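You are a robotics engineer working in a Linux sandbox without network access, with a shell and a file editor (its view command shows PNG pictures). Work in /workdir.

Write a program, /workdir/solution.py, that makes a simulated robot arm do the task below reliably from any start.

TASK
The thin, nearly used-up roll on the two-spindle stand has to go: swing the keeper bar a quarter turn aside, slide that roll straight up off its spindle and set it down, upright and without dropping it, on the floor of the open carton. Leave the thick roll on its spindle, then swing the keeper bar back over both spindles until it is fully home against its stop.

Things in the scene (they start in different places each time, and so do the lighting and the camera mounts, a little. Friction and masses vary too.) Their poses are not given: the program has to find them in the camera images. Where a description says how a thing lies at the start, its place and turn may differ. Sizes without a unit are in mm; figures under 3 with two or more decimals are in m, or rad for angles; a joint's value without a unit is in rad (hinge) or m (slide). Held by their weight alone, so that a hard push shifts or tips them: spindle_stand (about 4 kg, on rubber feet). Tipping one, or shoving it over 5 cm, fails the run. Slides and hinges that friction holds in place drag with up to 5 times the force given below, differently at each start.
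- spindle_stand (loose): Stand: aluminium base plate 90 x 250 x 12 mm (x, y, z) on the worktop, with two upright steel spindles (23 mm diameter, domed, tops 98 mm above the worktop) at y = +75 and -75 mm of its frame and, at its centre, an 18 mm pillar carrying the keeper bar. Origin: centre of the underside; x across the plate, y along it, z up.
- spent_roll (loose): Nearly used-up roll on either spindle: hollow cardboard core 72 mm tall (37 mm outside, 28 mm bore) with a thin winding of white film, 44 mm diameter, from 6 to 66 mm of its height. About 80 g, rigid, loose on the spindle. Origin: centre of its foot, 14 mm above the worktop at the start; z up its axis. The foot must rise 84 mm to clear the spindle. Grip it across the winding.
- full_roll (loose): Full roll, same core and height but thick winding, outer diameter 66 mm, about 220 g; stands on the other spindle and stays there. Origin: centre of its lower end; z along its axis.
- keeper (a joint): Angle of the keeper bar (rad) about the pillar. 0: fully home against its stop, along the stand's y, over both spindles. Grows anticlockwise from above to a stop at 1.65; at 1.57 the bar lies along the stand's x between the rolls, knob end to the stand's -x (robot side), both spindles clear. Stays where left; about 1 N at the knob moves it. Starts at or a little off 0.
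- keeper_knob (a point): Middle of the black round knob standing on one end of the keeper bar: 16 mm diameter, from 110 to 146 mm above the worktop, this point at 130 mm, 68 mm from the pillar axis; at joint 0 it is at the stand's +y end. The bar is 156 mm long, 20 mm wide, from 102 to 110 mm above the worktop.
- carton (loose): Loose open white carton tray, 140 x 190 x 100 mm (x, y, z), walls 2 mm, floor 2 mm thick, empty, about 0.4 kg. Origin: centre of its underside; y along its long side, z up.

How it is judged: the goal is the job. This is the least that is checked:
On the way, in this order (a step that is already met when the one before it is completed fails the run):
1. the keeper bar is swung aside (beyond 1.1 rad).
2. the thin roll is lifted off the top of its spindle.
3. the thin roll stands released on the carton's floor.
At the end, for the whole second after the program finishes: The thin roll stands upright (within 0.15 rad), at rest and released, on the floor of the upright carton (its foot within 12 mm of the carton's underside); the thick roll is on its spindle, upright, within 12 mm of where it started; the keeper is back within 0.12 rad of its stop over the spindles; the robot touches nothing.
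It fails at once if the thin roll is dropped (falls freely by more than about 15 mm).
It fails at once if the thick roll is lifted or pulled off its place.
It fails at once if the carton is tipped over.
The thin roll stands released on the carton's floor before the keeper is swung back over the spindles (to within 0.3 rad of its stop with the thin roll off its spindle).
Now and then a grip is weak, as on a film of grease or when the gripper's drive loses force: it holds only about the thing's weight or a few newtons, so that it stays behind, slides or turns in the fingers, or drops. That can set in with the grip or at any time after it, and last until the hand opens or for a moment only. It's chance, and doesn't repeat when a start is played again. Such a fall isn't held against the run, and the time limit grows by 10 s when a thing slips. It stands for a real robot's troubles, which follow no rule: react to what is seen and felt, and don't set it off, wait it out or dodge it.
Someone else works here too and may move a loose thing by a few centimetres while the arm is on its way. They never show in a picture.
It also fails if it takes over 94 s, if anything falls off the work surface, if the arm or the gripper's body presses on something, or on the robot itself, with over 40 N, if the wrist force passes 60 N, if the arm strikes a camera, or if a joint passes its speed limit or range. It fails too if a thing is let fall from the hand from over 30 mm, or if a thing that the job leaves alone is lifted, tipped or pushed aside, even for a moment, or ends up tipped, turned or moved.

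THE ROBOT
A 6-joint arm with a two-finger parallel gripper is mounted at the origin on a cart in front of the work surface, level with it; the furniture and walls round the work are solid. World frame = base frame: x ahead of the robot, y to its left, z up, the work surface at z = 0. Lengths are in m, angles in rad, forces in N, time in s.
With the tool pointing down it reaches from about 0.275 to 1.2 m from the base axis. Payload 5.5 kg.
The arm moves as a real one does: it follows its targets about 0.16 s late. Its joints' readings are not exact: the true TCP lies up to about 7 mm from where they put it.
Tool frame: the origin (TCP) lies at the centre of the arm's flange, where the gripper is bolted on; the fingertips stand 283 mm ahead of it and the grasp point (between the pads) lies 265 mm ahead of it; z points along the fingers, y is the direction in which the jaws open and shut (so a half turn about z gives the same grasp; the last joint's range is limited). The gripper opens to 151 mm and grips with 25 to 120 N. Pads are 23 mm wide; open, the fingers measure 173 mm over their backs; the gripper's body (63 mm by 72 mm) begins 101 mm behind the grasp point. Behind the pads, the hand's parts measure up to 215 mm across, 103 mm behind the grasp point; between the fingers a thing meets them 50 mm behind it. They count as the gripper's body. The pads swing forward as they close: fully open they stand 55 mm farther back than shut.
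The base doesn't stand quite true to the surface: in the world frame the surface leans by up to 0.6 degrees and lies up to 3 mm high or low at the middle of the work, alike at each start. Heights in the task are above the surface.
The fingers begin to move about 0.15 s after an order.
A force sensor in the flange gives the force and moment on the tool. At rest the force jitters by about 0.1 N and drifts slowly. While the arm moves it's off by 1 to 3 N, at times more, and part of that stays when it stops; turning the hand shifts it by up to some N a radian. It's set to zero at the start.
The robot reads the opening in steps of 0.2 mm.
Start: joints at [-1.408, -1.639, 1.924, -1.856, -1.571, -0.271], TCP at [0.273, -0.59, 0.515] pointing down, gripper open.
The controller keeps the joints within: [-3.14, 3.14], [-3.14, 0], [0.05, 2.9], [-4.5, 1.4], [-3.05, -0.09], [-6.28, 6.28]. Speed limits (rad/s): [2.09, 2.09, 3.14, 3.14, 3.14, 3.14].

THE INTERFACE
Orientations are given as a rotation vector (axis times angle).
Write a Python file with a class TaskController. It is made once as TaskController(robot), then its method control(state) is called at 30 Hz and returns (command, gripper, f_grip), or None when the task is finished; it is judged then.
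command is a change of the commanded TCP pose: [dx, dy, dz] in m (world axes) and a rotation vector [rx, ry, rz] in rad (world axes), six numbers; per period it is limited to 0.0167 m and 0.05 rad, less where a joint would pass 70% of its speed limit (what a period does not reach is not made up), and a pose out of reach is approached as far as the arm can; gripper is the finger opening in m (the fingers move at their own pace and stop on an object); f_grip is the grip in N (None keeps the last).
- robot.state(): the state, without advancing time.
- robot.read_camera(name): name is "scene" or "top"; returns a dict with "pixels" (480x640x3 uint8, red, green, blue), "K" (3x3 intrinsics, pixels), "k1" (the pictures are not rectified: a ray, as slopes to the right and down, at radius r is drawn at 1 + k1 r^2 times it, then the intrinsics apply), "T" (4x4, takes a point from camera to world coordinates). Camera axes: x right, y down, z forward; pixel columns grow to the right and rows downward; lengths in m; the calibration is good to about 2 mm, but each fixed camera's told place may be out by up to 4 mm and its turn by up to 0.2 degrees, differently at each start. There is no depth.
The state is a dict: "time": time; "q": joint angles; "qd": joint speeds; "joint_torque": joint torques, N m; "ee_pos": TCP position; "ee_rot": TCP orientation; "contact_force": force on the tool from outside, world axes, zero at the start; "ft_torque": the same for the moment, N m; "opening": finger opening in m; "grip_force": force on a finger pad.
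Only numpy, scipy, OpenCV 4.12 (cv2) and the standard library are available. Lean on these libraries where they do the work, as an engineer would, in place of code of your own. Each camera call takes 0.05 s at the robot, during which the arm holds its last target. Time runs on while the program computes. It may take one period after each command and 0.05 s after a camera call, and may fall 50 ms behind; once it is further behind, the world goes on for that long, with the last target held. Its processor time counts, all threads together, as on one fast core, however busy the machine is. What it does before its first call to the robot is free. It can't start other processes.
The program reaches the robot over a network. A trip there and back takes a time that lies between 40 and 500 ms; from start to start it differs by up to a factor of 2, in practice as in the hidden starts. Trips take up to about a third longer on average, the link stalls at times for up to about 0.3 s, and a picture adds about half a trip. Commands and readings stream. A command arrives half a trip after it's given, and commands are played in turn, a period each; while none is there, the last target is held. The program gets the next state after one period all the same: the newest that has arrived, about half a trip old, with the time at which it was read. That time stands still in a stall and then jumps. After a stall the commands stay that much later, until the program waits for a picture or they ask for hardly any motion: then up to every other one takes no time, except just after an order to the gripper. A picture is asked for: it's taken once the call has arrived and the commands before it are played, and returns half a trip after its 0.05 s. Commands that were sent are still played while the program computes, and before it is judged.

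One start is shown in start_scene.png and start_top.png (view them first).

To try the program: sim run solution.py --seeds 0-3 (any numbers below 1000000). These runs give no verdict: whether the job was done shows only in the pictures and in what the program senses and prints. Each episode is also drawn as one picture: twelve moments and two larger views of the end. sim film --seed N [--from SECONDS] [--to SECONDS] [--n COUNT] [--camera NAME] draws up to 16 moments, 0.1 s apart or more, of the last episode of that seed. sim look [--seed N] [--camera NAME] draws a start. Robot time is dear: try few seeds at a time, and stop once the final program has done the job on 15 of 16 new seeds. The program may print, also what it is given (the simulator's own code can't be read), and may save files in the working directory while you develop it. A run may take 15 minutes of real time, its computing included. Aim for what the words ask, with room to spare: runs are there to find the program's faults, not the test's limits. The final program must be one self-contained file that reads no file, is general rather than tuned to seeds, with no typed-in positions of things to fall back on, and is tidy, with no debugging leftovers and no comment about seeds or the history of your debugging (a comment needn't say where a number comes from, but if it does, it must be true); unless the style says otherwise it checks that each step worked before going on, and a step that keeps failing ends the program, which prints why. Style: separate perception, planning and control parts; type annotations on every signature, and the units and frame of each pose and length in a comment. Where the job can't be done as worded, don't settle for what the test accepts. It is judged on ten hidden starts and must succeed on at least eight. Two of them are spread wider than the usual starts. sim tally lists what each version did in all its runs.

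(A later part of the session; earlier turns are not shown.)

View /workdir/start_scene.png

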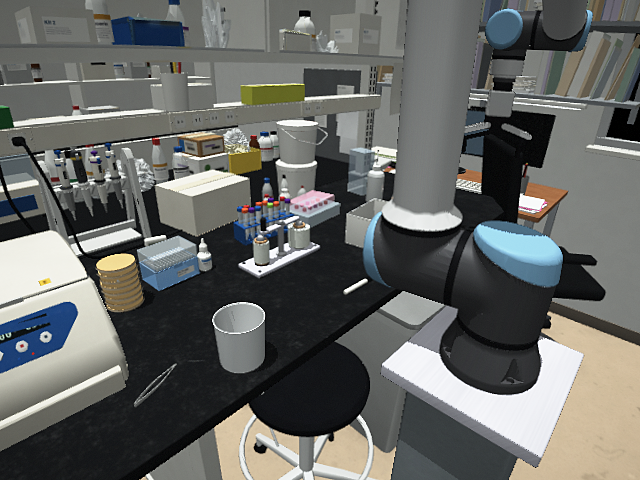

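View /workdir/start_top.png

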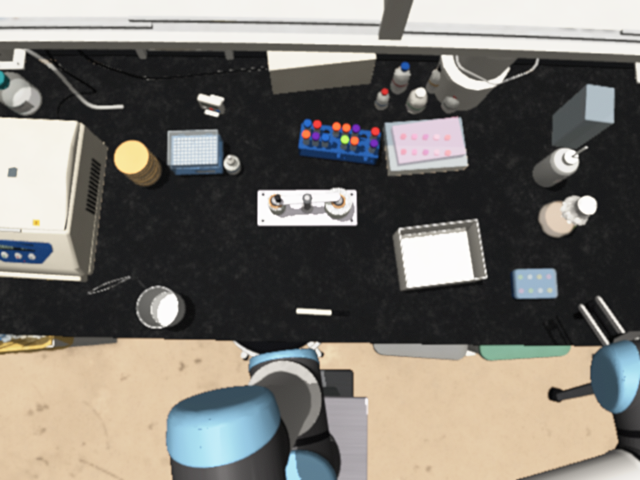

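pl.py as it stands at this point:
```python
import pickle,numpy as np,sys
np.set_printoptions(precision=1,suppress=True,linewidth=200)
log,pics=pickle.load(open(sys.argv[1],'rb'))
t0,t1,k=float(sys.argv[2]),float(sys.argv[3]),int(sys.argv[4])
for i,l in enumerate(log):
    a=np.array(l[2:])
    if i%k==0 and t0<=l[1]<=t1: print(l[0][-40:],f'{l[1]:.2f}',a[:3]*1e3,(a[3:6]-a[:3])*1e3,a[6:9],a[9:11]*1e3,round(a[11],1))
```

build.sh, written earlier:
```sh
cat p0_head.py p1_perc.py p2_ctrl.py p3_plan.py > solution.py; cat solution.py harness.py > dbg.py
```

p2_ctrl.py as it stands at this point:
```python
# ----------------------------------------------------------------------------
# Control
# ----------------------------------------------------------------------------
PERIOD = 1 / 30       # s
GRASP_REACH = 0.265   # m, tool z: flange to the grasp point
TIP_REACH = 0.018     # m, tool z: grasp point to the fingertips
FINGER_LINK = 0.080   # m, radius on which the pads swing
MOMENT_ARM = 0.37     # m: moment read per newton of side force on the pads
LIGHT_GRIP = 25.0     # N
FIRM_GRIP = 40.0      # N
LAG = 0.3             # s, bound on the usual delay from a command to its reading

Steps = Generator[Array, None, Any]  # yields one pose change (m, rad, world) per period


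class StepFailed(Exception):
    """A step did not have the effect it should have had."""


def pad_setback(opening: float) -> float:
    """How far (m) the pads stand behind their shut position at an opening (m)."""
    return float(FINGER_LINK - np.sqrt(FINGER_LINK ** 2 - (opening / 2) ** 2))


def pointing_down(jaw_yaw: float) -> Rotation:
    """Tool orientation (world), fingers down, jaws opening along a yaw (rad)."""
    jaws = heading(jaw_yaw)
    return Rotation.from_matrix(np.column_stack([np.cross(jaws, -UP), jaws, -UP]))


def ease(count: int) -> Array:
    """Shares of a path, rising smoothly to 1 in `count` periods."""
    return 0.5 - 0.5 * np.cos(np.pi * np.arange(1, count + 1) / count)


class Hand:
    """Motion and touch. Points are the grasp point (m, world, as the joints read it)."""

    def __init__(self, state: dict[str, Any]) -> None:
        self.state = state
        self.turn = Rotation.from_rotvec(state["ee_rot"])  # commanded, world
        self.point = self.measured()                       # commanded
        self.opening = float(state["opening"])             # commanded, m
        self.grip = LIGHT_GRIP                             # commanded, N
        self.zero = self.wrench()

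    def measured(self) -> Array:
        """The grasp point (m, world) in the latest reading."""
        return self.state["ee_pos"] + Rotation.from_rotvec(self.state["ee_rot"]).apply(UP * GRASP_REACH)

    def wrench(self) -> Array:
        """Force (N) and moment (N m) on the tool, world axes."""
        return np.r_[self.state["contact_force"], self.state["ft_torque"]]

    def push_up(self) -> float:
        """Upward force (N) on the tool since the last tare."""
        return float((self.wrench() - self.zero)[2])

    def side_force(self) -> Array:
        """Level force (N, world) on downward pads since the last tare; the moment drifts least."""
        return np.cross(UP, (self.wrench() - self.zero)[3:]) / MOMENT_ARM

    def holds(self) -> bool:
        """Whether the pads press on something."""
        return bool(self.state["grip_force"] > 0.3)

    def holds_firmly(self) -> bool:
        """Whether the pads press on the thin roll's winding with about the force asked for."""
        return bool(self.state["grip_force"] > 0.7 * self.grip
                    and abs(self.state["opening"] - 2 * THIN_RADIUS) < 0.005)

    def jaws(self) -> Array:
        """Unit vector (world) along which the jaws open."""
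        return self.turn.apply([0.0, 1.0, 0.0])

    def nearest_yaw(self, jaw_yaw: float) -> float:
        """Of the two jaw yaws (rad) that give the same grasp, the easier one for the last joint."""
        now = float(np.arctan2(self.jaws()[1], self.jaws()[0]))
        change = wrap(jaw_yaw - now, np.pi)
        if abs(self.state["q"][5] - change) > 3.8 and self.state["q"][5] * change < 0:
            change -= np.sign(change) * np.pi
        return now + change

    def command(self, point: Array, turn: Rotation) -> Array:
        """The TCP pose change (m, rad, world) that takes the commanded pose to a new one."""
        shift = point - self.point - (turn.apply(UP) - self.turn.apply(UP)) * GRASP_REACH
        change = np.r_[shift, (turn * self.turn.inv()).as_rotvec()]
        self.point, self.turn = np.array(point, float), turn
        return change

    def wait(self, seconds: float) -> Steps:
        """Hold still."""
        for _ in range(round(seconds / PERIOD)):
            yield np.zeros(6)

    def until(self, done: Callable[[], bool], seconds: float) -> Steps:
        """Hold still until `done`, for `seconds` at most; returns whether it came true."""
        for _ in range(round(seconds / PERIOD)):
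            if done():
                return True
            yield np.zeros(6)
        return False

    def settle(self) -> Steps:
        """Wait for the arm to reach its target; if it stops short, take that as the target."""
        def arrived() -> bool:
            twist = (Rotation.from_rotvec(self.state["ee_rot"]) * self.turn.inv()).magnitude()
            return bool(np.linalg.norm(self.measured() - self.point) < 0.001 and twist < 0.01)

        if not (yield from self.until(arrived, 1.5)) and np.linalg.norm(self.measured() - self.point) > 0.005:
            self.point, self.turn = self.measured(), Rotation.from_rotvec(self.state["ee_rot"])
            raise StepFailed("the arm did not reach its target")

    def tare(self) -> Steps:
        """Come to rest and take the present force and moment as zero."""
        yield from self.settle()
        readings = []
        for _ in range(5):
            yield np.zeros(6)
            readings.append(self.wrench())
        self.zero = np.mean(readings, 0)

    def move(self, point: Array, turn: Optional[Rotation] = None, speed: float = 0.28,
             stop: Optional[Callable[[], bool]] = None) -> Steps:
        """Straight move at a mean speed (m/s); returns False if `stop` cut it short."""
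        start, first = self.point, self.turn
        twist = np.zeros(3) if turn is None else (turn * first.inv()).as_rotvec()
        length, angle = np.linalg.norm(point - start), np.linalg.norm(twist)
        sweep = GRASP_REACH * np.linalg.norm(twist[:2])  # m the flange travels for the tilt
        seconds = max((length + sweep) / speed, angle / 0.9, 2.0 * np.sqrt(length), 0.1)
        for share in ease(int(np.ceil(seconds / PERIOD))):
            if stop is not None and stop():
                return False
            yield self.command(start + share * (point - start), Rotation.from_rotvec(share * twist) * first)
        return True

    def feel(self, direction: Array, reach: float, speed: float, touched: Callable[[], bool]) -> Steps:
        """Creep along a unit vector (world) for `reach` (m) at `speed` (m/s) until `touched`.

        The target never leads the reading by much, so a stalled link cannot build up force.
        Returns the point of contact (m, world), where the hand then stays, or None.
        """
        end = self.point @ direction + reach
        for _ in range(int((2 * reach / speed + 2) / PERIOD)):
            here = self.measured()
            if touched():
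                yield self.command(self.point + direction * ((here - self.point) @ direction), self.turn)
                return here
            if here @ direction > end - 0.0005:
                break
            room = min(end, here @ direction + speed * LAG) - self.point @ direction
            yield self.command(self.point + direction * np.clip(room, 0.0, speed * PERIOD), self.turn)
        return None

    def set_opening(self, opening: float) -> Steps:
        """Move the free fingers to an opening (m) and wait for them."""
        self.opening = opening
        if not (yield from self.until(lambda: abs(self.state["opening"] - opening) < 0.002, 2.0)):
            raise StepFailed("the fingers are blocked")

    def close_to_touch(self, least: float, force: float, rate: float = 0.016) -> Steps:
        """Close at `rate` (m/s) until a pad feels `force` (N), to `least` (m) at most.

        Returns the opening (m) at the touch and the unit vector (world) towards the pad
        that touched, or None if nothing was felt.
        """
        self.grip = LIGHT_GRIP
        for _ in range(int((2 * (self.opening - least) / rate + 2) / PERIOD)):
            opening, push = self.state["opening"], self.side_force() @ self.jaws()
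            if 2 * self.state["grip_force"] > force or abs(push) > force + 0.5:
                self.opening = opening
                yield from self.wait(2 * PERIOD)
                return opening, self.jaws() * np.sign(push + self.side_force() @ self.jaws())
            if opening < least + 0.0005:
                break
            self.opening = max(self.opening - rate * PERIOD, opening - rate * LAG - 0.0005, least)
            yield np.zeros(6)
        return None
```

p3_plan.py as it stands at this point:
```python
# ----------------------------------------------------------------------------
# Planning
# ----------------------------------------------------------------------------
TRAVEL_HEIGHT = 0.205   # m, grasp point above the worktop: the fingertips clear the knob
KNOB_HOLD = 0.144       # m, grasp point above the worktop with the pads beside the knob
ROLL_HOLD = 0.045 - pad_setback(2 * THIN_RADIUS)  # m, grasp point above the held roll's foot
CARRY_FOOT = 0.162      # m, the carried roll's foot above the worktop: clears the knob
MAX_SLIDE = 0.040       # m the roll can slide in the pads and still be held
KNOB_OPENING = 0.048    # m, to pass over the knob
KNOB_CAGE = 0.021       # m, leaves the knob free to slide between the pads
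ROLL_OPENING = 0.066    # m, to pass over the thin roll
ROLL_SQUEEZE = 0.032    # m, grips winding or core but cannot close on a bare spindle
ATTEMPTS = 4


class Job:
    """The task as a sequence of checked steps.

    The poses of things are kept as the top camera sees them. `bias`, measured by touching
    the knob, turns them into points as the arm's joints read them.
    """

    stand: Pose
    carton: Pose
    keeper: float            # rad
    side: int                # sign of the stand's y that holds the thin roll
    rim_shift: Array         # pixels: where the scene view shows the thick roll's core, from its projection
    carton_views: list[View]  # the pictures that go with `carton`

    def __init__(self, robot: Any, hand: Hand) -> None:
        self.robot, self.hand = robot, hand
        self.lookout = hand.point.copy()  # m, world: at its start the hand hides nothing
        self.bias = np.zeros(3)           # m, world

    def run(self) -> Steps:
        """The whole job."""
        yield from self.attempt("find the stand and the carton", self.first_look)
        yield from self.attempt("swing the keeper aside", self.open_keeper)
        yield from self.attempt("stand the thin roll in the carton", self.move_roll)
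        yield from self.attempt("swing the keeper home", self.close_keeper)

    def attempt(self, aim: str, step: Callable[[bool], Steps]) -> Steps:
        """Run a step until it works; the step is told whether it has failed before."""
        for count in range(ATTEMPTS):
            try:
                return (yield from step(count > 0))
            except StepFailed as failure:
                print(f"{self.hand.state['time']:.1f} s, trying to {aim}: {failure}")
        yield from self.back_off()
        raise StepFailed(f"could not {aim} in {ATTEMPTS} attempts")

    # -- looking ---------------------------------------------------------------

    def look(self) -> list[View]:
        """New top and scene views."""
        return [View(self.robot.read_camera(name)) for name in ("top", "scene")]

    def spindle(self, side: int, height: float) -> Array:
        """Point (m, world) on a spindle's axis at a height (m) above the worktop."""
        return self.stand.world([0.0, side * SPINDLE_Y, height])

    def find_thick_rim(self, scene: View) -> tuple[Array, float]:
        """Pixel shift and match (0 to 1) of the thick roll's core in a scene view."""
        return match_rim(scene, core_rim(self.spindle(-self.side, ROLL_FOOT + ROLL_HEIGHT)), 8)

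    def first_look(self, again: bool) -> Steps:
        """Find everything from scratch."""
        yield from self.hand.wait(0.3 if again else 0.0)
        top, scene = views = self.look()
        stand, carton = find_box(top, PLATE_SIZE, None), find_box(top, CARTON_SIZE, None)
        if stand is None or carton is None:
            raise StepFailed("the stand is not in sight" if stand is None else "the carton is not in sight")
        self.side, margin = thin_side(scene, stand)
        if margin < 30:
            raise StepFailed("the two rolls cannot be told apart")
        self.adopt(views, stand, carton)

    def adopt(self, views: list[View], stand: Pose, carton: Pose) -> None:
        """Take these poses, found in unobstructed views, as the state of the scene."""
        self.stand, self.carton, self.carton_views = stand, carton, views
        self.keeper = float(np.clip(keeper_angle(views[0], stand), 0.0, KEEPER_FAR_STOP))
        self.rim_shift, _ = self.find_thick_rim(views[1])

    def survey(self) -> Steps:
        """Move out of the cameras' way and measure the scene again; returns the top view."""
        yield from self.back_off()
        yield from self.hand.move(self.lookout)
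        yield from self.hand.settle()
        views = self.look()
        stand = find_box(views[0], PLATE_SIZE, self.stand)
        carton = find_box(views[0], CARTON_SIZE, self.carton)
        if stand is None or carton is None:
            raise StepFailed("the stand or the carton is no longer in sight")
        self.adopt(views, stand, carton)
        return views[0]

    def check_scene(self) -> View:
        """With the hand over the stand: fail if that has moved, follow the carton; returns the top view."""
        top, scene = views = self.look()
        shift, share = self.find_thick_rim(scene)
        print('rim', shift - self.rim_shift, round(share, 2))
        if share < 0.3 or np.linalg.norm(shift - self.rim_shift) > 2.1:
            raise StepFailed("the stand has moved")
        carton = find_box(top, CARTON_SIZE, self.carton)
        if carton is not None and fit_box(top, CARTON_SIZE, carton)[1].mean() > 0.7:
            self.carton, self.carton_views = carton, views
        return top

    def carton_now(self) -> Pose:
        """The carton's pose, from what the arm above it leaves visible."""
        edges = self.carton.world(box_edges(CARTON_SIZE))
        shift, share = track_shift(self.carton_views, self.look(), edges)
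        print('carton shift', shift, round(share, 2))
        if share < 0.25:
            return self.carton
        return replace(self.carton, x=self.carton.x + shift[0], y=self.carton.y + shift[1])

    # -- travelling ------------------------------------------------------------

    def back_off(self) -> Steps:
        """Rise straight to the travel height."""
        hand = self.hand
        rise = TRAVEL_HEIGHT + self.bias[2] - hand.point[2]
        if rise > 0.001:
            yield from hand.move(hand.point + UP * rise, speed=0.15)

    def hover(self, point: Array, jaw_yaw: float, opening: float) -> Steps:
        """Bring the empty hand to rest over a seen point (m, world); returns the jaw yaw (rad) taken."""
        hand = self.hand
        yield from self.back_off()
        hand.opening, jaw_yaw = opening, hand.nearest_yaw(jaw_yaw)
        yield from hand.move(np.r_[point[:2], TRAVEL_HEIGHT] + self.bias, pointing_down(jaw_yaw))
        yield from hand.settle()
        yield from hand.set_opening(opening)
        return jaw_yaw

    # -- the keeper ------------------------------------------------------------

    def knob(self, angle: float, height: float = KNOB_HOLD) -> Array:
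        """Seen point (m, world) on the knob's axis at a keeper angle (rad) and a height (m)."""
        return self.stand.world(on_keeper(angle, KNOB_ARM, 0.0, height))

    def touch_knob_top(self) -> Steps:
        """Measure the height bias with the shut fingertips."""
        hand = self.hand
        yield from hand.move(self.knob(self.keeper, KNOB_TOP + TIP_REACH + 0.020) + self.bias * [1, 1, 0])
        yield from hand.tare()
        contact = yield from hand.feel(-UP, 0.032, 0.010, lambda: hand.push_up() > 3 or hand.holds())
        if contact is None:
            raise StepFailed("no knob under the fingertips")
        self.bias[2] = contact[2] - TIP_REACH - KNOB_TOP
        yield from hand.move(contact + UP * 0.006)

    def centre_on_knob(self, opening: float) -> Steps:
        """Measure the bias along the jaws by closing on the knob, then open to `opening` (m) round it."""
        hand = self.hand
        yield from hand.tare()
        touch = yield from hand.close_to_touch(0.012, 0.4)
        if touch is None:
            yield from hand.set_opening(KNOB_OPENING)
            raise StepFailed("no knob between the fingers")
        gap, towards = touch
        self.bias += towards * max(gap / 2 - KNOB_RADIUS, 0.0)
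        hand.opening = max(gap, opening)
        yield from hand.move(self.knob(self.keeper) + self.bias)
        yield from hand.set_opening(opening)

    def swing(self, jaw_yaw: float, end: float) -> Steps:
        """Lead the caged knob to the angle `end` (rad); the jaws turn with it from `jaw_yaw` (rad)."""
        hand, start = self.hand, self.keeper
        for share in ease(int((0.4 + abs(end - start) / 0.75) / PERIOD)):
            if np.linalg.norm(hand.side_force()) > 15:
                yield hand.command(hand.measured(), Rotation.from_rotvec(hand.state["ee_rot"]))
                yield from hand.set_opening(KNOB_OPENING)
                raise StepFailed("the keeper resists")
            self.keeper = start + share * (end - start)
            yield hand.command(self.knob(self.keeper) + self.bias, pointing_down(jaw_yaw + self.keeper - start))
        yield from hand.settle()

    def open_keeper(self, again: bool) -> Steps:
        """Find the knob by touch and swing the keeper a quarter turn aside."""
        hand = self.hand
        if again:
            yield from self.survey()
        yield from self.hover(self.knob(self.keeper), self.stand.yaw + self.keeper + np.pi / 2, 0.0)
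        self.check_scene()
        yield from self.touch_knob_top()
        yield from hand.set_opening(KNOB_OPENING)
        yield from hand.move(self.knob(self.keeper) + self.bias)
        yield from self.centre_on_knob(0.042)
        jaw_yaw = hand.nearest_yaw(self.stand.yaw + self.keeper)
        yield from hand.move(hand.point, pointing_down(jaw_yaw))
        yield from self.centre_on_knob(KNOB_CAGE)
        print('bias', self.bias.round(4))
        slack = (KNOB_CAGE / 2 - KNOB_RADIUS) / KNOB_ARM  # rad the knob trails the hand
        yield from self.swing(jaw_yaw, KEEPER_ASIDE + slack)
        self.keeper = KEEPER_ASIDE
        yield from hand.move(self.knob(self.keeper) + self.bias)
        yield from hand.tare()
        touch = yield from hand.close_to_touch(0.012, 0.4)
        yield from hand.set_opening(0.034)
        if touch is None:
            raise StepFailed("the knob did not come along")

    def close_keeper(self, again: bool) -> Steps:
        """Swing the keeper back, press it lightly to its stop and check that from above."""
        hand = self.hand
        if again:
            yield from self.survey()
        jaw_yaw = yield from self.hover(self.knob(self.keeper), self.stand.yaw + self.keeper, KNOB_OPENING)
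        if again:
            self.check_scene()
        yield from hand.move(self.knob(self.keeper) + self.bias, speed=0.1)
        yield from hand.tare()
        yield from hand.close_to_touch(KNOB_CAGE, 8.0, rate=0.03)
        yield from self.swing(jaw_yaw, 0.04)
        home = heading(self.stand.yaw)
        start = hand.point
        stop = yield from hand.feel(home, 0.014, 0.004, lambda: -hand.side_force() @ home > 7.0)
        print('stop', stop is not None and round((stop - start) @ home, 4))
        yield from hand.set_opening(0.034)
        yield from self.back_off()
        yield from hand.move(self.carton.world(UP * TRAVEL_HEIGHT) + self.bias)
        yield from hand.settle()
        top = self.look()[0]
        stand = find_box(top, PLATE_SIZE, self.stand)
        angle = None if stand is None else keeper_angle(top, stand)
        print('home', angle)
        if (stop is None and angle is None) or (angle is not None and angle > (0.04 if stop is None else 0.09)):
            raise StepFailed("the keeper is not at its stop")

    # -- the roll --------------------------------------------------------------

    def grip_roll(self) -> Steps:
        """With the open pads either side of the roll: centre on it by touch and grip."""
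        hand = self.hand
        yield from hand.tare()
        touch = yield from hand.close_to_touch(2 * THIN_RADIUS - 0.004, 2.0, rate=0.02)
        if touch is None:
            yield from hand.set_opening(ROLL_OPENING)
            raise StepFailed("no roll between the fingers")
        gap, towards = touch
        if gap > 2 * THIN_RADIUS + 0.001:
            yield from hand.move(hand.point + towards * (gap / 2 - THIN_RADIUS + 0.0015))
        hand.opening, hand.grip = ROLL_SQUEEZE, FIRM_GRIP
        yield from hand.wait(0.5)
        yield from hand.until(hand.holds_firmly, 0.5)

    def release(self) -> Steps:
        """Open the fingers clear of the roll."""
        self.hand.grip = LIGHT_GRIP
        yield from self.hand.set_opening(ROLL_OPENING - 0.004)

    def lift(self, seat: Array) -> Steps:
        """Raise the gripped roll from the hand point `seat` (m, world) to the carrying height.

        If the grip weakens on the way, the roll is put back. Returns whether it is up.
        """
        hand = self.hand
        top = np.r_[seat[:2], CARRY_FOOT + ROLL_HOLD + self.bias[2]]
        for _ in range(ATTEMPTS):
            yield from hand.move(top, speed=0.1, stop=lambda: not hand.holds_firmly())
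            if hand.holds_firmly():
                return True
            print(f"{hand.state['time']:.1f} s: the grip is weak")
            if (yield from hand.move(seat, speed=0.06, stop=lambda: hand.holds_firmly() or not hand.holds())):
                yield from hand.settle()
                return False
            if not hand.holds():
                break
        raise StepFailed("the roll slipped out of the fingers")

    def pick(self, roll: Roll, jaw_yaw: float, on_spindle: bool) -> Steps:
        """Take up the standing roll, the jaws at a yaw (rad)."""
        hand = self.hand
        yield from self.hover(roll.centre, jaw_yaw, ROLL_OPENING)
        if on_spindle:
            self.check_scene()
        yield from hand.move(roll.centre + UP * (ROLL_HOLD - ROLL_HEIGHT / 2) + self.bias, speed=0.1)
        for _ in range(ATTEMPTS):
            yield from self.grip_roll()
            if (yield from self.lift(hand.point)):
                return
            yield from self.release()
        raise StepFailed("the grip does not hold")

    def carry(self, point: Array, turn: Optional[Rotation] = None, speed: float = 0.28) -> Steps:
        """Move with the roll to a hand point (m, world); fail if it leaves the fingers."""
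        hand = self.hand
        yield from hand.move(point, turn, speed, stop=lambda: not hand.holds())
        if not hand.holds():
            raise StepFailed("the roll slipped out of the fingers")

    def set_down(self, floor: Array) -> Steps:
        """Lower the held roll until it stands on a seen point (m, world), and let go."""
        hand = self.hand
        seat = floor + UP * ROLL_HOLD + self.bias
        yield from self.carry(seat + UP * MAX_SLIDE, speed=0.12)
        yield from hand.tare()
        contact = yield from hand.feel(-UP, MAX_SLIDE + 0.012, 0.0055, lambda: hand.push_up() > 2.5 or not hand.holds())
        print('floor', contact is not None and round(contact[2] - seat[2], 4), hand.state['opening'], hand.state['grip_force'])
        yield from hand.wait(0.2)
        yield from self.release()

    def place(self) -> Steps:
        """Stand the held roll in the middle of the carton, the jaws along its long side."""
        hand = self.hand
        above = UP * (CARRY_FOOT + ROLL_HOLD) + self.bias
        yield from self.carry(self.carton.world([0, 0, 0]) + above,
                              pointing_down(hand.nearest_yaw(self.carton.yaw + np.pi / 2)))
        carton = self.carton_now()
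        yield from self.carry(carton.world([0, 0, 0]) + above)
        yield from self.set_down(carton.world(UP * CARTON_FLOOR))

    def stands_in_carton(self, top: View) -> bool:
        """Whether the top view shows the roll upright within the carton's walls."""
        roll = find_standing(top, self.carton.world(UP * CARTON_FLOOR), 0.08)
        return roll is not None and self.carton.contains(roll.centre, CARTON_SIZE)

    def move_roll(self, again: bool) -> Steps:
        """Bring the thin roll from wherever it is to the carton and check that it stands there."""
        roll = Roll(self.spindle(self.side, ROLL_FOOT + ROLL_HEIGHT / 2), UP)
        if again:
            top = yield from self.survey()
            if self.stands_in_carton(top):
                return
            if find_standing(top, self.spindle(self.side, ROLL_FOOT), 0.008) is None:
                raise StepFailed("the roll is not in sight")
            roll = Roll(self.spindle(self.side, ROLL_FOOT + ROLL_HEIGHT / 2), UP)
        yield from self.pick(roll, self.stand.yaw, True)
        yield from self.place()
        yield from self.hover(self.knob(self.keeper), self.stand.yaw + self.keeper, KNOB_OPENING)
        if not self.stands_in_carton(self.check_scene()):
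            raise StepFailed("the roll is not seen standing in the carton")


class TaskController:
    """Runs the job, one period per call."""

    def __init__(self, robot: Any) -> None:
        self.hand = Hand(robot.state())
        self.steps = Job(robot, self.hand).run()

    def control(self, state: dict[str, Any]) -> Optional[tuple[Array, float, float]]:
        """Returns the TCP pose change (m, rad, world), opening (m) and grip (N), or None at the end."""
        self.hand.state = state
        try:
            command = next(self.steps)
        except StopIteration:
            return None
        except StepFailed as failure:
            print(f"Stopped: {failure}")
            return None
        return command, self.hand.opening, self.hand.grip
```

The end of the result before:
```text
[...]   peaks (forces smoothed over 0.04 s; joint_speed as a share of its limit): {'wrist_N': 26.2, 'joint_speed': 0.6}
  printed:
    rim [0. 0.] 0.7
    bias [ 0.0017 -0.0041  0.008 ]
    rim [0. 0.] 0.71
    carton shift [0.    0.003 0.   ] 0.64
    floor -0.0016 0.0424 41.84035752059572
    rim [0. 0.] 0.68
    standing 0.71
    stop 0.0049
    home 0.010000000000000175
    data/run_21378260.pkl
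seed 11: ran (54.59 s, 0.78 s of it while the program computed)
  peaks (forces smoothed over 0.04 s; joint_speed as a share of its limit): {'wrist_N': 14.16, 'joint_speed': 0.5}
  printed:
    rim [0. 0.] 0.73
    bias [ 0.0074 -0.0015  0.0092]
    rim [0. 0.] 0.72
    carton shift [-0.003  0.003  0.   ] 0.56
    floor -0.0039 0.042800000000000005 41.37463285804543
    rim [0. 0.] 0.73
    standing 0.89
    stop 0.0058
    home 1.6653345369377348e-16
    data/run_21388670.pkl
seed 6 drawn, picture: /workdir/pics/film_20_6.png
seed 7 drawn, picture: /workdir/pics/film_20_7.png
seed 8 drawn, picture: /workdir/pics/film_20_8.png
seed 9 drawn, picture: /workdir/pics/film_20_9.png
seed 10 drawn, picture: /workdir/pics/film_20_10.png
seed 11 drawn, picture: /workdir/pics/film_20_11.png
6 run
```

```bash
cd /workdir; cat > tl.py <<'E'
import pickle,numpy as np,sys,itertools
for f in sys.argv[1:]:
    log,pics=pickle.load(open(f,'rb'));print(f,[round(p[0],1) for p in pics[::2]])
    for k,g in itertools.groupby(log,lambda l:'/'.join(l[0].split('/')[:3])):
        a=np.array([l[1:] for l in g]); s=np.hypot(a[:,7],a[:,8]).max(); u=np.abs(a[:,9]).max()
        print(f'  {k} {a[0,0]:.1f}-{a[-1,0]:.1f} side {s:.1f} up {u:.1f} pad {a[:,12].max():.1f} q6 {a[-1,18]:.1f}')
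E
python3 tl.py data/run_21336225.pkl; python3 pl.py data/run_21313978.pkl 42.5 47.5 3
python3 - <<'E'
import pickle,glob,cv2,numpy as np
rows=[]
for f in sorted(glob.glob('/workdir/data/run_213*')):
    log,pics=pickle.load(open(f,'rb'));print(f)
    z=lambda i,y,x:cv2.resize(pics[i][2]['pixels'][y:y+130,x:x+160,::-1],None,fx=2.4,fy=2.4,interpolation=cv2.INTER_CUBIC)
    rows.append(np.hstack([z(6,170,360),z(7,150,280),z(8,170,360),z(9,190,190),z(10,160,180)]))
cv2.imwrite('/workdir/m.png',np.vstack(rows))
E
```

View /workdir/m.png

```text
data/run_21336225.pkl [0.0, 4.4, 20.5, 27.9, 43.1, 57.3]
  open_keeper/hover/move 0.0-4.1 side 0.5 up 1.9 pad 0.0 q6 0.0
  open_keeper/hover/settle 4.1-4.3 side 0.5 up 0.5 pad 0.0 q6 0.0
  open_keeper/touch_knob_top/move 4.4-4.9 side 0.2 up 1.7 pad 0.0 q6 0.0
  open_keeper/touch_knob_top/tare 4.9-5.3 side 0.1 up 1.1 pad 0.0 q6 0.0
  open_keeper/touch_knob_top/feel 5.4-6.5 side 0.3 up 1.5 pad 1.1 q6 0.0
  open_keeper/touch_knob_top/move 6.5-6.7 side 1.9 up 11.0 pad 5.9 q6 0.0
  open_keeper/set_opening/until 6.7-7.2 side 0.1 up 1.5 pad 0.0 q6 0.0
  open_keeper/move 7.2-7.5 side 0.0 up 1.3 pad 0.0 q6 0.0
  open_keeper/centre_on_knob/tare 7.5-7.9 side 0.1 up 1.3 pad 0.0 q6 0.0
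  open_keeper/centre_on_knob/close_to_touch 8.0-10.1 side 5.2 up 1.7 pad 2.4 q6 0.0
  open_keeper/centre_on_knob/move 10.1-10.2 side 8.7 up 2.8 pad 4.6 q6 0.0
  open_keeper/centre_on_knob/set_opening 10.2-10.4 side 8.4 up 4.5 pad 11.2 q6 0.0
  open_keeper/move 10.5-12.2 side 0.1 up 1.4 pad 0.0 q6 1.5
  open_keeper/centre_on_knob/tare 12.2-12.6 side 0.1 up 0.4 pad 0.0 q6 1.6
  open_keeper/centre_on_knob/close_to_touch 12.6-14.0 side 2.1 up 0.5 pad 0.9 q6 1.6
  open_keeper/centre_on_knob/move 14.1-14.2 side 2.5 up 0.6 pad 0.9 q6 1.6
  open_keeper/swing 14.2-16.6 side 3.3 up 2.4 pad 1.2 q6 -0.0
  open_keeper/swing/settle 16.7-16.8 side 2.6 up 2.0 pad 1.0 q6 -0.1
  open_keeper/move 16.8-16.9 side 2.5 up 1.7 pad 1.0 q6 -0.1
  open_keeper/tare/settle 16.9-17.0 side 2.3 up 1.5 pad 0.9 q6 -0.1
  open_keeper/tare 17.1-17.2 side 0.1 up 0.4 pad 0.0 q6 -0.1
  open_keeper/close_to_touch 17.2-17.6 side 0.1 up 0.7 pad 0.0 q6 -0.1
  open_keeper/close_to_touch/wait 17.7-17.7 side 2.3 up 0.8 pad 0.9 q6 -0.1
  open_keeper/set_opening/until 17.7-18.0 side 3.7 up 4.7 pad 15.8 q6 -0.1
  move_roll/pick/hover 18.0-20.4 side 0.2 up 2.4 pad 0.0 q6 -1.5
  move_roll/pick/move 20.5-22.2 side 0.1 up 1.4 pad 0.0 q6 -1.5
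  move_roll/pick/grip_roll 22.2-24.4 side 3.5 up 8.9 pad 39.8 q6 -1.5
  move_roll/pick/lift 24.4-25.9 side 2.1 up 6.0 pad 40.8 q6 -1.5
  move_roll/place/carry 25.9-28.3 side 0.7 up 2.9 pad 40.8 q6 -2.4
  move_roll/place/set_down 28.4-38.8 side 8.4 up 17.6 pad 42.3 q6 -2.4
  move_roll/hover/back_off 38.8-39.9 side 0.1 up 1.7 pad 0.0 q6 -2.4
  move_roll/hover/move 40.0-41.6 side 0.7 up 1.7 pad 0.0 q6 -0.2
  move_roll/hover/settle 41.6-43.1 side 0.7 up 2.0 pad 0.0 q6 -0.0
  close_keeper/hover/move 43.1-43.4 side 0.1 up 0.9 pad 0.0 q6 -0.0
  close_keeper/hover/settle 43.5-44.9 side 0.1 up 1.4 pad 0.0 q6 -0.0
  close_keeper/move 45.0-45.6 side 0.1 up 2.2 pad 0.0 q6 -0.0
  close_keeper/tare/settle 45.6-47.1 side 0.1 up 1.6 pad 0.0 q6 -0.0
  close_keeper/tare 47.1-47.2 side 0.0 up 1.3 pad 0.0 q6 -0.0
  close_keeper/close_to_touch 47.3-48.3 side 0.0 up 0.4 pad 0.0 q6 -0.0
  close_keeper/swing 48.4-50.8 side 2.9 up 2.6 pad 1.1 q6 1.6
  close_keeper/swing/settle 50.8-52.3 side 2.1 up 1.2 pad 0.8 q6 1.6
  close_keeper/feel 52.3-54.3 side 7.4 up 4.8 pad 3.4 q6 1.6
  close_keeper/set_opening/until 54.3-54.6 side 8.2 up 4.9 pad 3.8 q6 1.6
  close_keeper/back_off/move 54.6-55.1 side 0.0 up 2.0 pad 0.0 q6 1.6
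  close_keeper/move 55.1-57.0 side 0.6 up 2.4 pad 0.0 q6 0.6
  close_keeper/settle/until 57.1-57.2 side 0.6 up 0.8 pad 0.0 q6 0.6
   57.3-57.3 side 0.4 up 0.8 pad 0.0 q6 0.6
close_keeper/close_to_touch 42.54 [455.8 -39.1 151.5] [-0. -0.  0.] [ 0.   0.  -0.1] [22.  29.2] 0.0
close_keeper/close_to_touch 42.64 [455.8 -39.1 151.5] [-0. -0.  0.] [0. 0. 0.] [21.  26.2] 0.0
close_keeper/close_to_touch 42.74 [455.8 -39.1 151.5] [ 0. -0.  0.] [0.  0.  0.1] [21.  23.2] 0.0
close_keeper/swing 42.84 [455.8 -38.9 151.5] [ 0.  -0.2  0. ] [0.  0.  0.1] [21. 21.] 0.0
close_keeper/swing 42.94 [455.7 -37.9 151.5] [ 0.2 -1.2  0. ] [-0.  -0.  -0.1] [21. 21.] 0.0
close_keeper/swing 43.04 [455.4 -36.1 151.5] [ 0.4 -2.8  0. ] [ 0.  -0.1  0. ] [21. 21.] 0.0
close_keeper/swing 43.14 [455.1 -33.5 151.5] [ 0.5 -4.7  0. ] [ 0.  -0.1 -0.2] [21. 21.] 0.0
close_keeper/swing 43.24 [455.  -30.  151.5] [ 0.5 -6.6  0. ] [ 0.7 -1.7 -0.6] [21. 21.] 0.9
close_keeper/swing 43.34 [455.  -25.9 151.5] [ 0.4 -8.6  0.1] [ 0.8 -2.8 -1.1] [21. 21.] 1.3
close_keeper/swing 43.44 [455.3 -21.1 151.5] [ -0.1 -10.3   0.1] [ 0.7 -2.8 -0.9] [21. 21.] 1.3
close_keeper/swing 43.54 [456.  -15.8 151.5] [ -0.9 -11.7   0.1] [ 0.5 -2.9 -1.5] [21. 21.] 1.4
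close_keeper/swing 43.64 [457.3 -10.1 151.5] [ -2.  -12.9   0.1] [ 0.4 -2.9 -0.5] [21. 21.] 1.4
close_keeper/swing 43.74 [459.3  -4.2 151.5] [ -3.2 -13.8   0.1] [ 0.5 -3.   0.3] [21. 21.] 1.3
close_keeper/swing 43.84 [461.8   1.8 151.5] [ -4.6 -14.2   0.2] [ 0.8 -3.1 -0.4] [21. 21.] 1.3
close_keeper/swing 43.94 [465.    7.6 151.5] [ -6.1 -14.3   0.2] [ 1.4 -3.3 -0.6] [21. 21.] 1.3
close_keeper/swing 44.04 [468.8  13.1 151.5] [ -7.6 -14.    0.2] [ 1.4 -3.5 -0.2] [21. 21.] 1.3
close_keeper/swing 44.14 [473.1  18.2 151.5] [ -8.9 -13.3   0.3] [ 0.9 -3.6 -0.7] [21. 21.] 1.3
close_keeper/swing 44.24 [477.7  22.8 151.5] [-10.  -12.2   0.3] [ 0.5 -3.7  0.3] [21. 21.] 1.3
close_keeper/swing 44.34 [482.6  26.7 151.5] [-10.8 -10.9   0.2] [-0.  -3.5  0.1] [21. 21.] 1.3
close_keeper/swing 44.44 [487.4  29.9 151.5] [-11.2  -9.4   0.2] [-0.4 -3.5  0.9] [21. 21.] 1.3
close_keeper/swing 44.54 [492.1  32.6 151.5] [-11.3  -7.9   0.2] [-0.7 -3.4  0.9] [21. 21.] 1.3
close_keeper/swing 44.64 [496.4  34.6 151.5] [-10.9  -6.4   0.1] [-1.  -3.4  0.4] [21. 21.] 1.3
close_keeper/swing 44.74 [500.3  36.1 151.5] [-10.1  -5.    0.1] [-1.2 -3.3 -0.1] [21. 21.] 1.3
close_keeper/swing 44.84 [503.6  37.1 151.5] [-9.  -3.8  0. ] [-1.5 -3.1  0. ] [21. 21.] 1.3
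close_keeper/swing 44.94 [506.1  37.8 151.5] [-7.6 -2.8  0. ] [-1.6 -3.   1.4] [21. 21.] 1.3
close_keeper/swing 45.04 [507.9  38.3 151.5] [-5.9 -1.9  0. ] [-1.8 -2.9  0.2] [21. 21.] 1.2
close_keeper/swing 45.14 [508.9  38.5 151.5] [-4.1 -1.3  0. ] [-1.9 -2.8  0.1] [21. 21.] 1.2
close_keeper/swing/settle/until 45.24 [509.1  38.5 151.5] [-2.2 -0.7  0. ] [-1.9 -2.6  1.1] [21. 21.] 1.2
close_keeper/swing/settle/until 45.34 [509.1  38.5 151.5] [-0.9 -0.4 -0. ] [-1.9 -2.7  0.7] [21. 21.] 1.2
close_keeper/feel 45.44 [509.5  38.6 151.5] [-0.8 -0.4 -0. ] [-1.9 -2.7  0.8] [21. 21.] 1.2
close_keeper/feel 45.54 [509.9  38.7 151.5] [-0.9 -0.4 -0. ] [-2.  -2.7  0.7] [21. 21.] 1.2
close_keeper/feel 45.64 [510.3  38.7 151.5] [-1.  -0.4 -0. ] [-2.1 -2.4  1.2] [21. 21.] 1.2
close_keeper/feel 45.74 [510.7  38.8 151.5] [-1.1 -0.3 -0. ] [-2.2 -2.1  1. ] [21. 21.] 1.2
close_keeper/feel 45.84 [511.1  38.9 151.5] [-1.1 -0.3 -0. ] [-2.3 -1.7  1. ] [21. 21.] 1.2
close_keeper/feel 45.94 [511.5  38.9 151.5] [-1.1 -0.3 -0. ] [-2.5 -1.4  1.4] [21. 21.] 1.3
close_keeper/feel 46.04 [511.9  39.  151.5] [-1.1 -0.3 -0. ] [-2.5 -1.   1.7] [21. 21.] 1.3
close_keeper/feel 46.14 [512.3  39.1 151.5] [-1.1 -0.2 -0. ] [-3.9 -1.   2.5] [21. 21.] 1.9
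close_keeper/feel 46.24 [512.6  39.1 151.5] [-1.2 -0.2 -0.1] [-6.7 -1.3  4.6] [21. 21.] 3.2
close_keeper/set_opening/until 46.34 [511.5  38.9 151.5] [ 0.2 -0.  -0.1] [-9.5 -1.5  6.8] [34. 21.] 4.5
close_keeper/set_opening/until 46.44 [511.5  38.9 151.5] [ 0.1 -0.1 -0.1] [-8.2 -1.6  5.6] [34. 21.] 3.9
close_keeper/set_opening/until 46.54 [511.5  38.9 151.5] [ 0.  -0.1 -0. ] [-0.   0.1  0.2] [34.  24.8] 0.0
close_keeper/back_off/move 46.64 [511.5  38.9 154.1] [ 0.1 -0.  -2.6] [-0.   0.1  0.1] [34. 34.] 0.0
close_keeper/back_off/move 46.74 [511.5  38.9 166.7] [ -0.   -0.  -15.2] [-0.   0.1 -0.1] [34. 34.] 0.0
close_keeper/back_off/move 46.84 [511.5  38.9 185.2] [ -0.3   0.1 -31.1] [-0.1  0.1 -2.7] [34. 34.] 0.0
close_keeper/back_off/move 46.94 [511.5  38.9 202.4] [ -0.3   0.1 -38.9] [-0.1  0.1 -2.1] [34. 34.] 0.0
close_keeper/back_off/move 47.04 [511.5  38.9 211.8] [ -0.   -0.  -32.8] [-0.   0.  -1.9] [34. 34.] 0.0
close_keeper/move 47.14 [511.5  37.  212.5] [  0.3   1.9 -17.1] [-0.   0.1  0.7] [34. 34.] 0.0
close_keeper/move 47.24 [511.5  26.8 212.5] [ 0.5 11.9 -5.9] [-0.   0.2  0.7] [34. 34.] 0.0
close_keeper/move 47.34 [511.4   8.3 212.5] [ 0.3 28.4 -1.6] [-0.1  0.6 -0.1] [34. 34.] 0.0
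close_keeper/move 47.44 [511.4 -17.6 212.5] [ 0.2 46.4 -0.4] [-0.   0.7 -0.2] [34. 34.] 0.0
/workdir/data/run_21313978.pkl
/workdir/data/run_21315860.pkl
/workdir/data/run_21318307.pkl
/workdir/data/run_21336225.pkl
/workdir/data/run_21378260.pkl
/workdir/data/run_21388670.pkl
```

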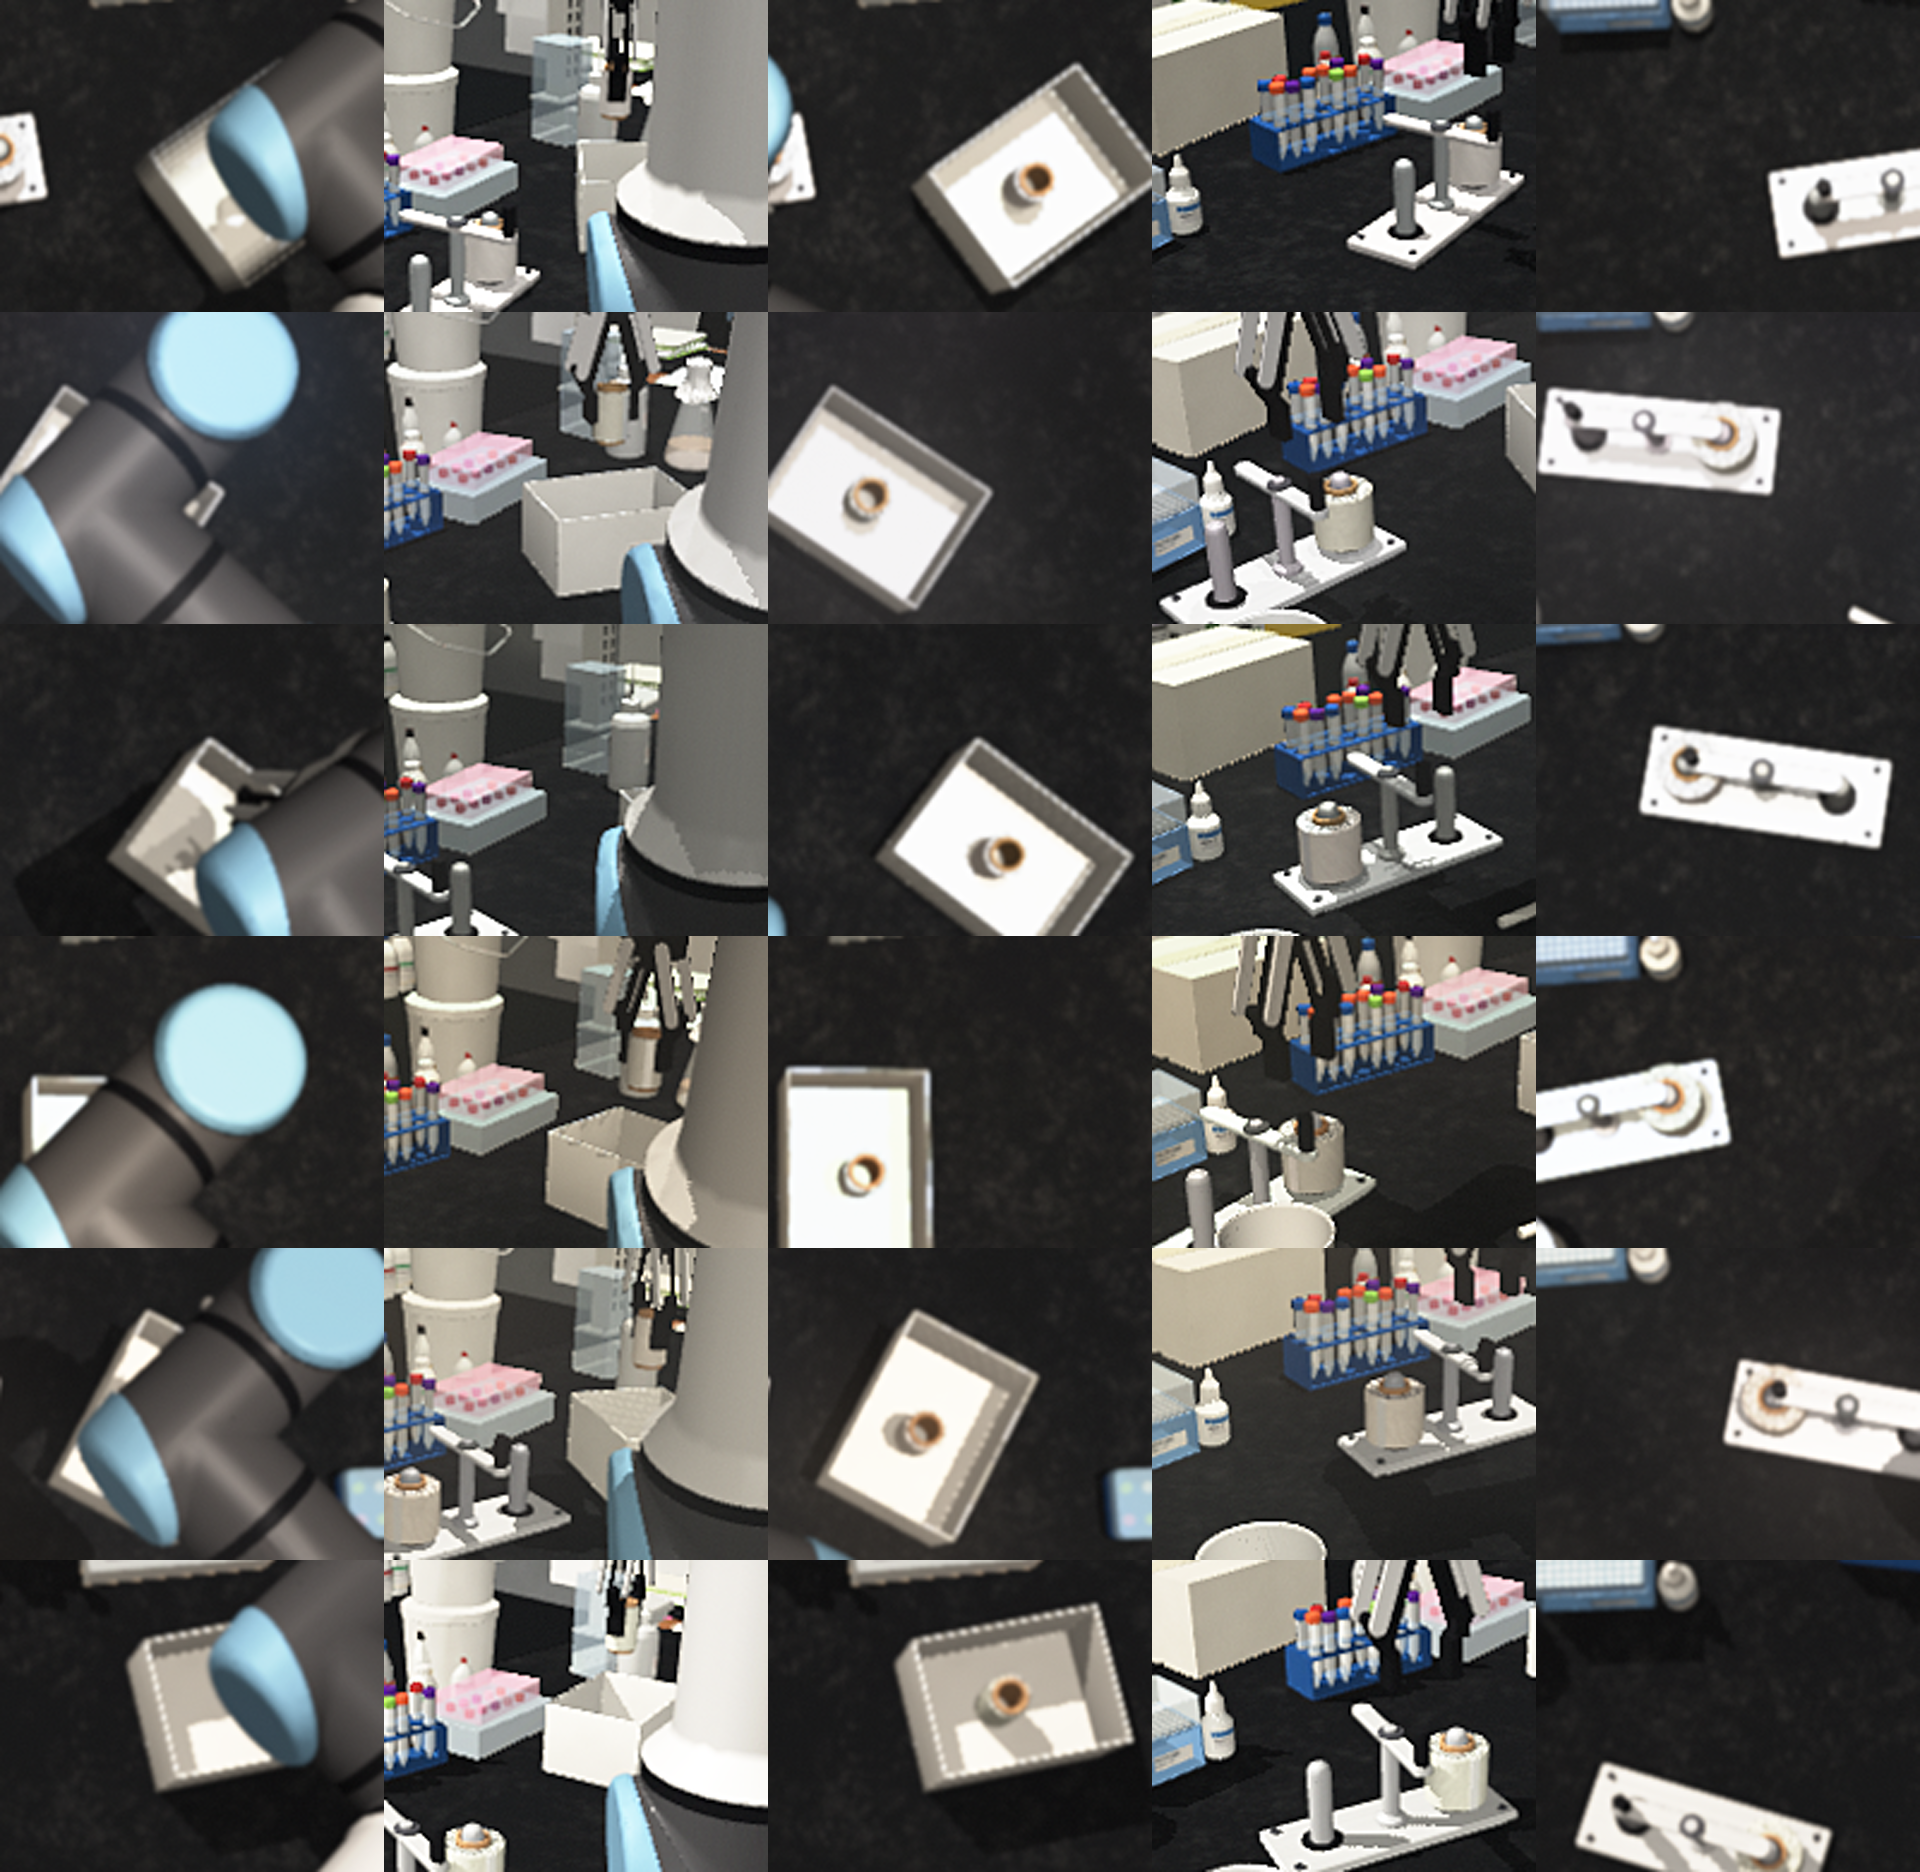

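```bash
cd /workdir; python3 - <<'E'
s=open('p2_ctrl.py').read()
a=s.index("        if not (yield from self.until(arrived, 1.5))"); b=s.index("    def tare")
s=s[:a]+'''        if not (yield from self.until(arrived, 1.2)):
            target = self.point
            self.point, self.turn = self.measured(), Rotation.from_rotvec(self.state["ee_rot"])
            if np.linalg.norm(self.point - target) > 0.005:
                raise StepFailed("the arm did not reach its target")

'''+s[b:]
s=s.replace('''        seconds = max((length + sweep) / speed, angle / 0.9, 2.0 * np.sqrt(length), 0.1)
''','''        slew = abs(np.arctan2(point[1], point[0]) - np.arctan2(start[1], start[0]))  # rad, of the base joint
        seconds = max((length + sweep) / speed, angle / 0.9, slew / 0.6, (angle + slew) / 1.15,
                      2.0 * np.sqrt(length), 0.1)
''')
open('p2_ctrl.py','w').write(s)
s=open('p3_plan.py').read()
s=s.replace("self.swing(jaw_yaw, 0.04)","self.swing(jaw_yaw, 0.06)").replace("feel(home, 0.014,","feel(home, 0.017,")
s=s.replace("    rim_shift: Array         # pixels: where the scene view shows the thick roll's core, from its projection","    thick_rim: tuple[Array, float]  # the thick roll's core in the scene view: shift (pixels), match")
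s=s.replace("self.rim_shift, _ = self.find","self.thick_rim = self.find")
s=s.replace("shift - self.rim_shift, round","shift - self.thick_rim[0], round")
s=s.replace("if share < 0.3 or np.linalg.norm(shift - self.rim_shift) > 2.1:","if share < 0.35 * self.thick_rim[1] or (share > 0.3 and np.linalg.norm(shift - self.thick_rim[0]) > 2.1):")
open('p3_plan.py','w').write(s)
E
cat > drop.py <<'E'

_TC2 = TaskController
class TaskController(_TC2):
    """test only: lets go once, FRAC of the way through the carry"""
    n = 0; k = 0
    def control(s, st):
        out = super().control(st)
        if out is not None and 'place/carry' in s.log[-1][0] and s.k == 0:
            h = s.c.hand; job = s.c.steps.gi_frame.f_locals['self']
            if np.hypot(h.point[0] - job.carton.x, h.point[1] - job.carton.y) < DIST: s.k = 1; print('TEST DROP', round(st['time'], 1))
        if 0 < s.k < 8 and out is not None:
            s.k += 1; out = (out[0], 0.056, out[2])
        return out
E
sh build.sh; (cat dbg.py; echo "DIST=0.24"; cat drop.py) > dbgdrop.py; sim run dbgdrop.py --seeds 4-5
```

```text
seed 4: ran (31.52 s, 0.88 s of it while the program computed)
  peaks (forces smoothed over 0.04 s; joint_speed as a share of its limit): {'wrist_N': 13.66, 'joint_speed': 0.47}
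  printed:
    rim [0. 0.] 0.71
    bias [ 0.0061 -0.0024  0.0089]
    rim [0. 0.] 0.72
    TEST DROP 26.7
    27.0 s, trying to stand the thin roll in the carton: the roll slipped out of the fingers
    standing 0.0
    standing 0.0
    28.9 s, trying to stand the thin roll in the carton: the roll is not in sight
    standing 0.0
    standing 0.0
    29.3 s, trying to stand the thin roll in the carton: the roll is not in sight
    standing 0.0
    standing 0.0
    29.8 s, trying to stand the thin roll in the carton: the roll is not in sight
    Stopped: could not stand the thin roll in the carton in 4 attempts
    data/run_21517921.pkl
seed 5: ran (32.14 s, 0.79 s of it while the program computed)
  peaks (forces smoothed over 0.04 s; joint_speed as a share of its limit): {'wrist_N': 12.36, 'joint_speed': 0.6}
  printed:
    rim [0.  0.5] 0.73
    bias [ 0.0034 -0.0016  0.0105]
    rim [0. 0.] 0.74
    TEST DROP 27.0
    27.3 s, trying to stand the thin roll in the carton: the roll slipped out of the fingers
    standing 0.0
    standing 0.0
    29.6 s, trying to stand the thin roll in the carton: the roll is not in sight
    standing 0.0
    standing 0.0
    30.1 s, trying to stand the thin roll in the carton: the roll is not in sight
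    standing 0.0
    standing 0.0
    30.5 s, trying to stand the thin roll in the carton: the roll is not in sight
    Stopped: could not stand the thin roll in the carton in 4 attempts
    data/run_21518815.pkl
seed 4 drawn, picture: /workdir/pics/film_22_4.png
seed 5 drawn, picture: /workdir/pics/film_22_5.png
2 run
```

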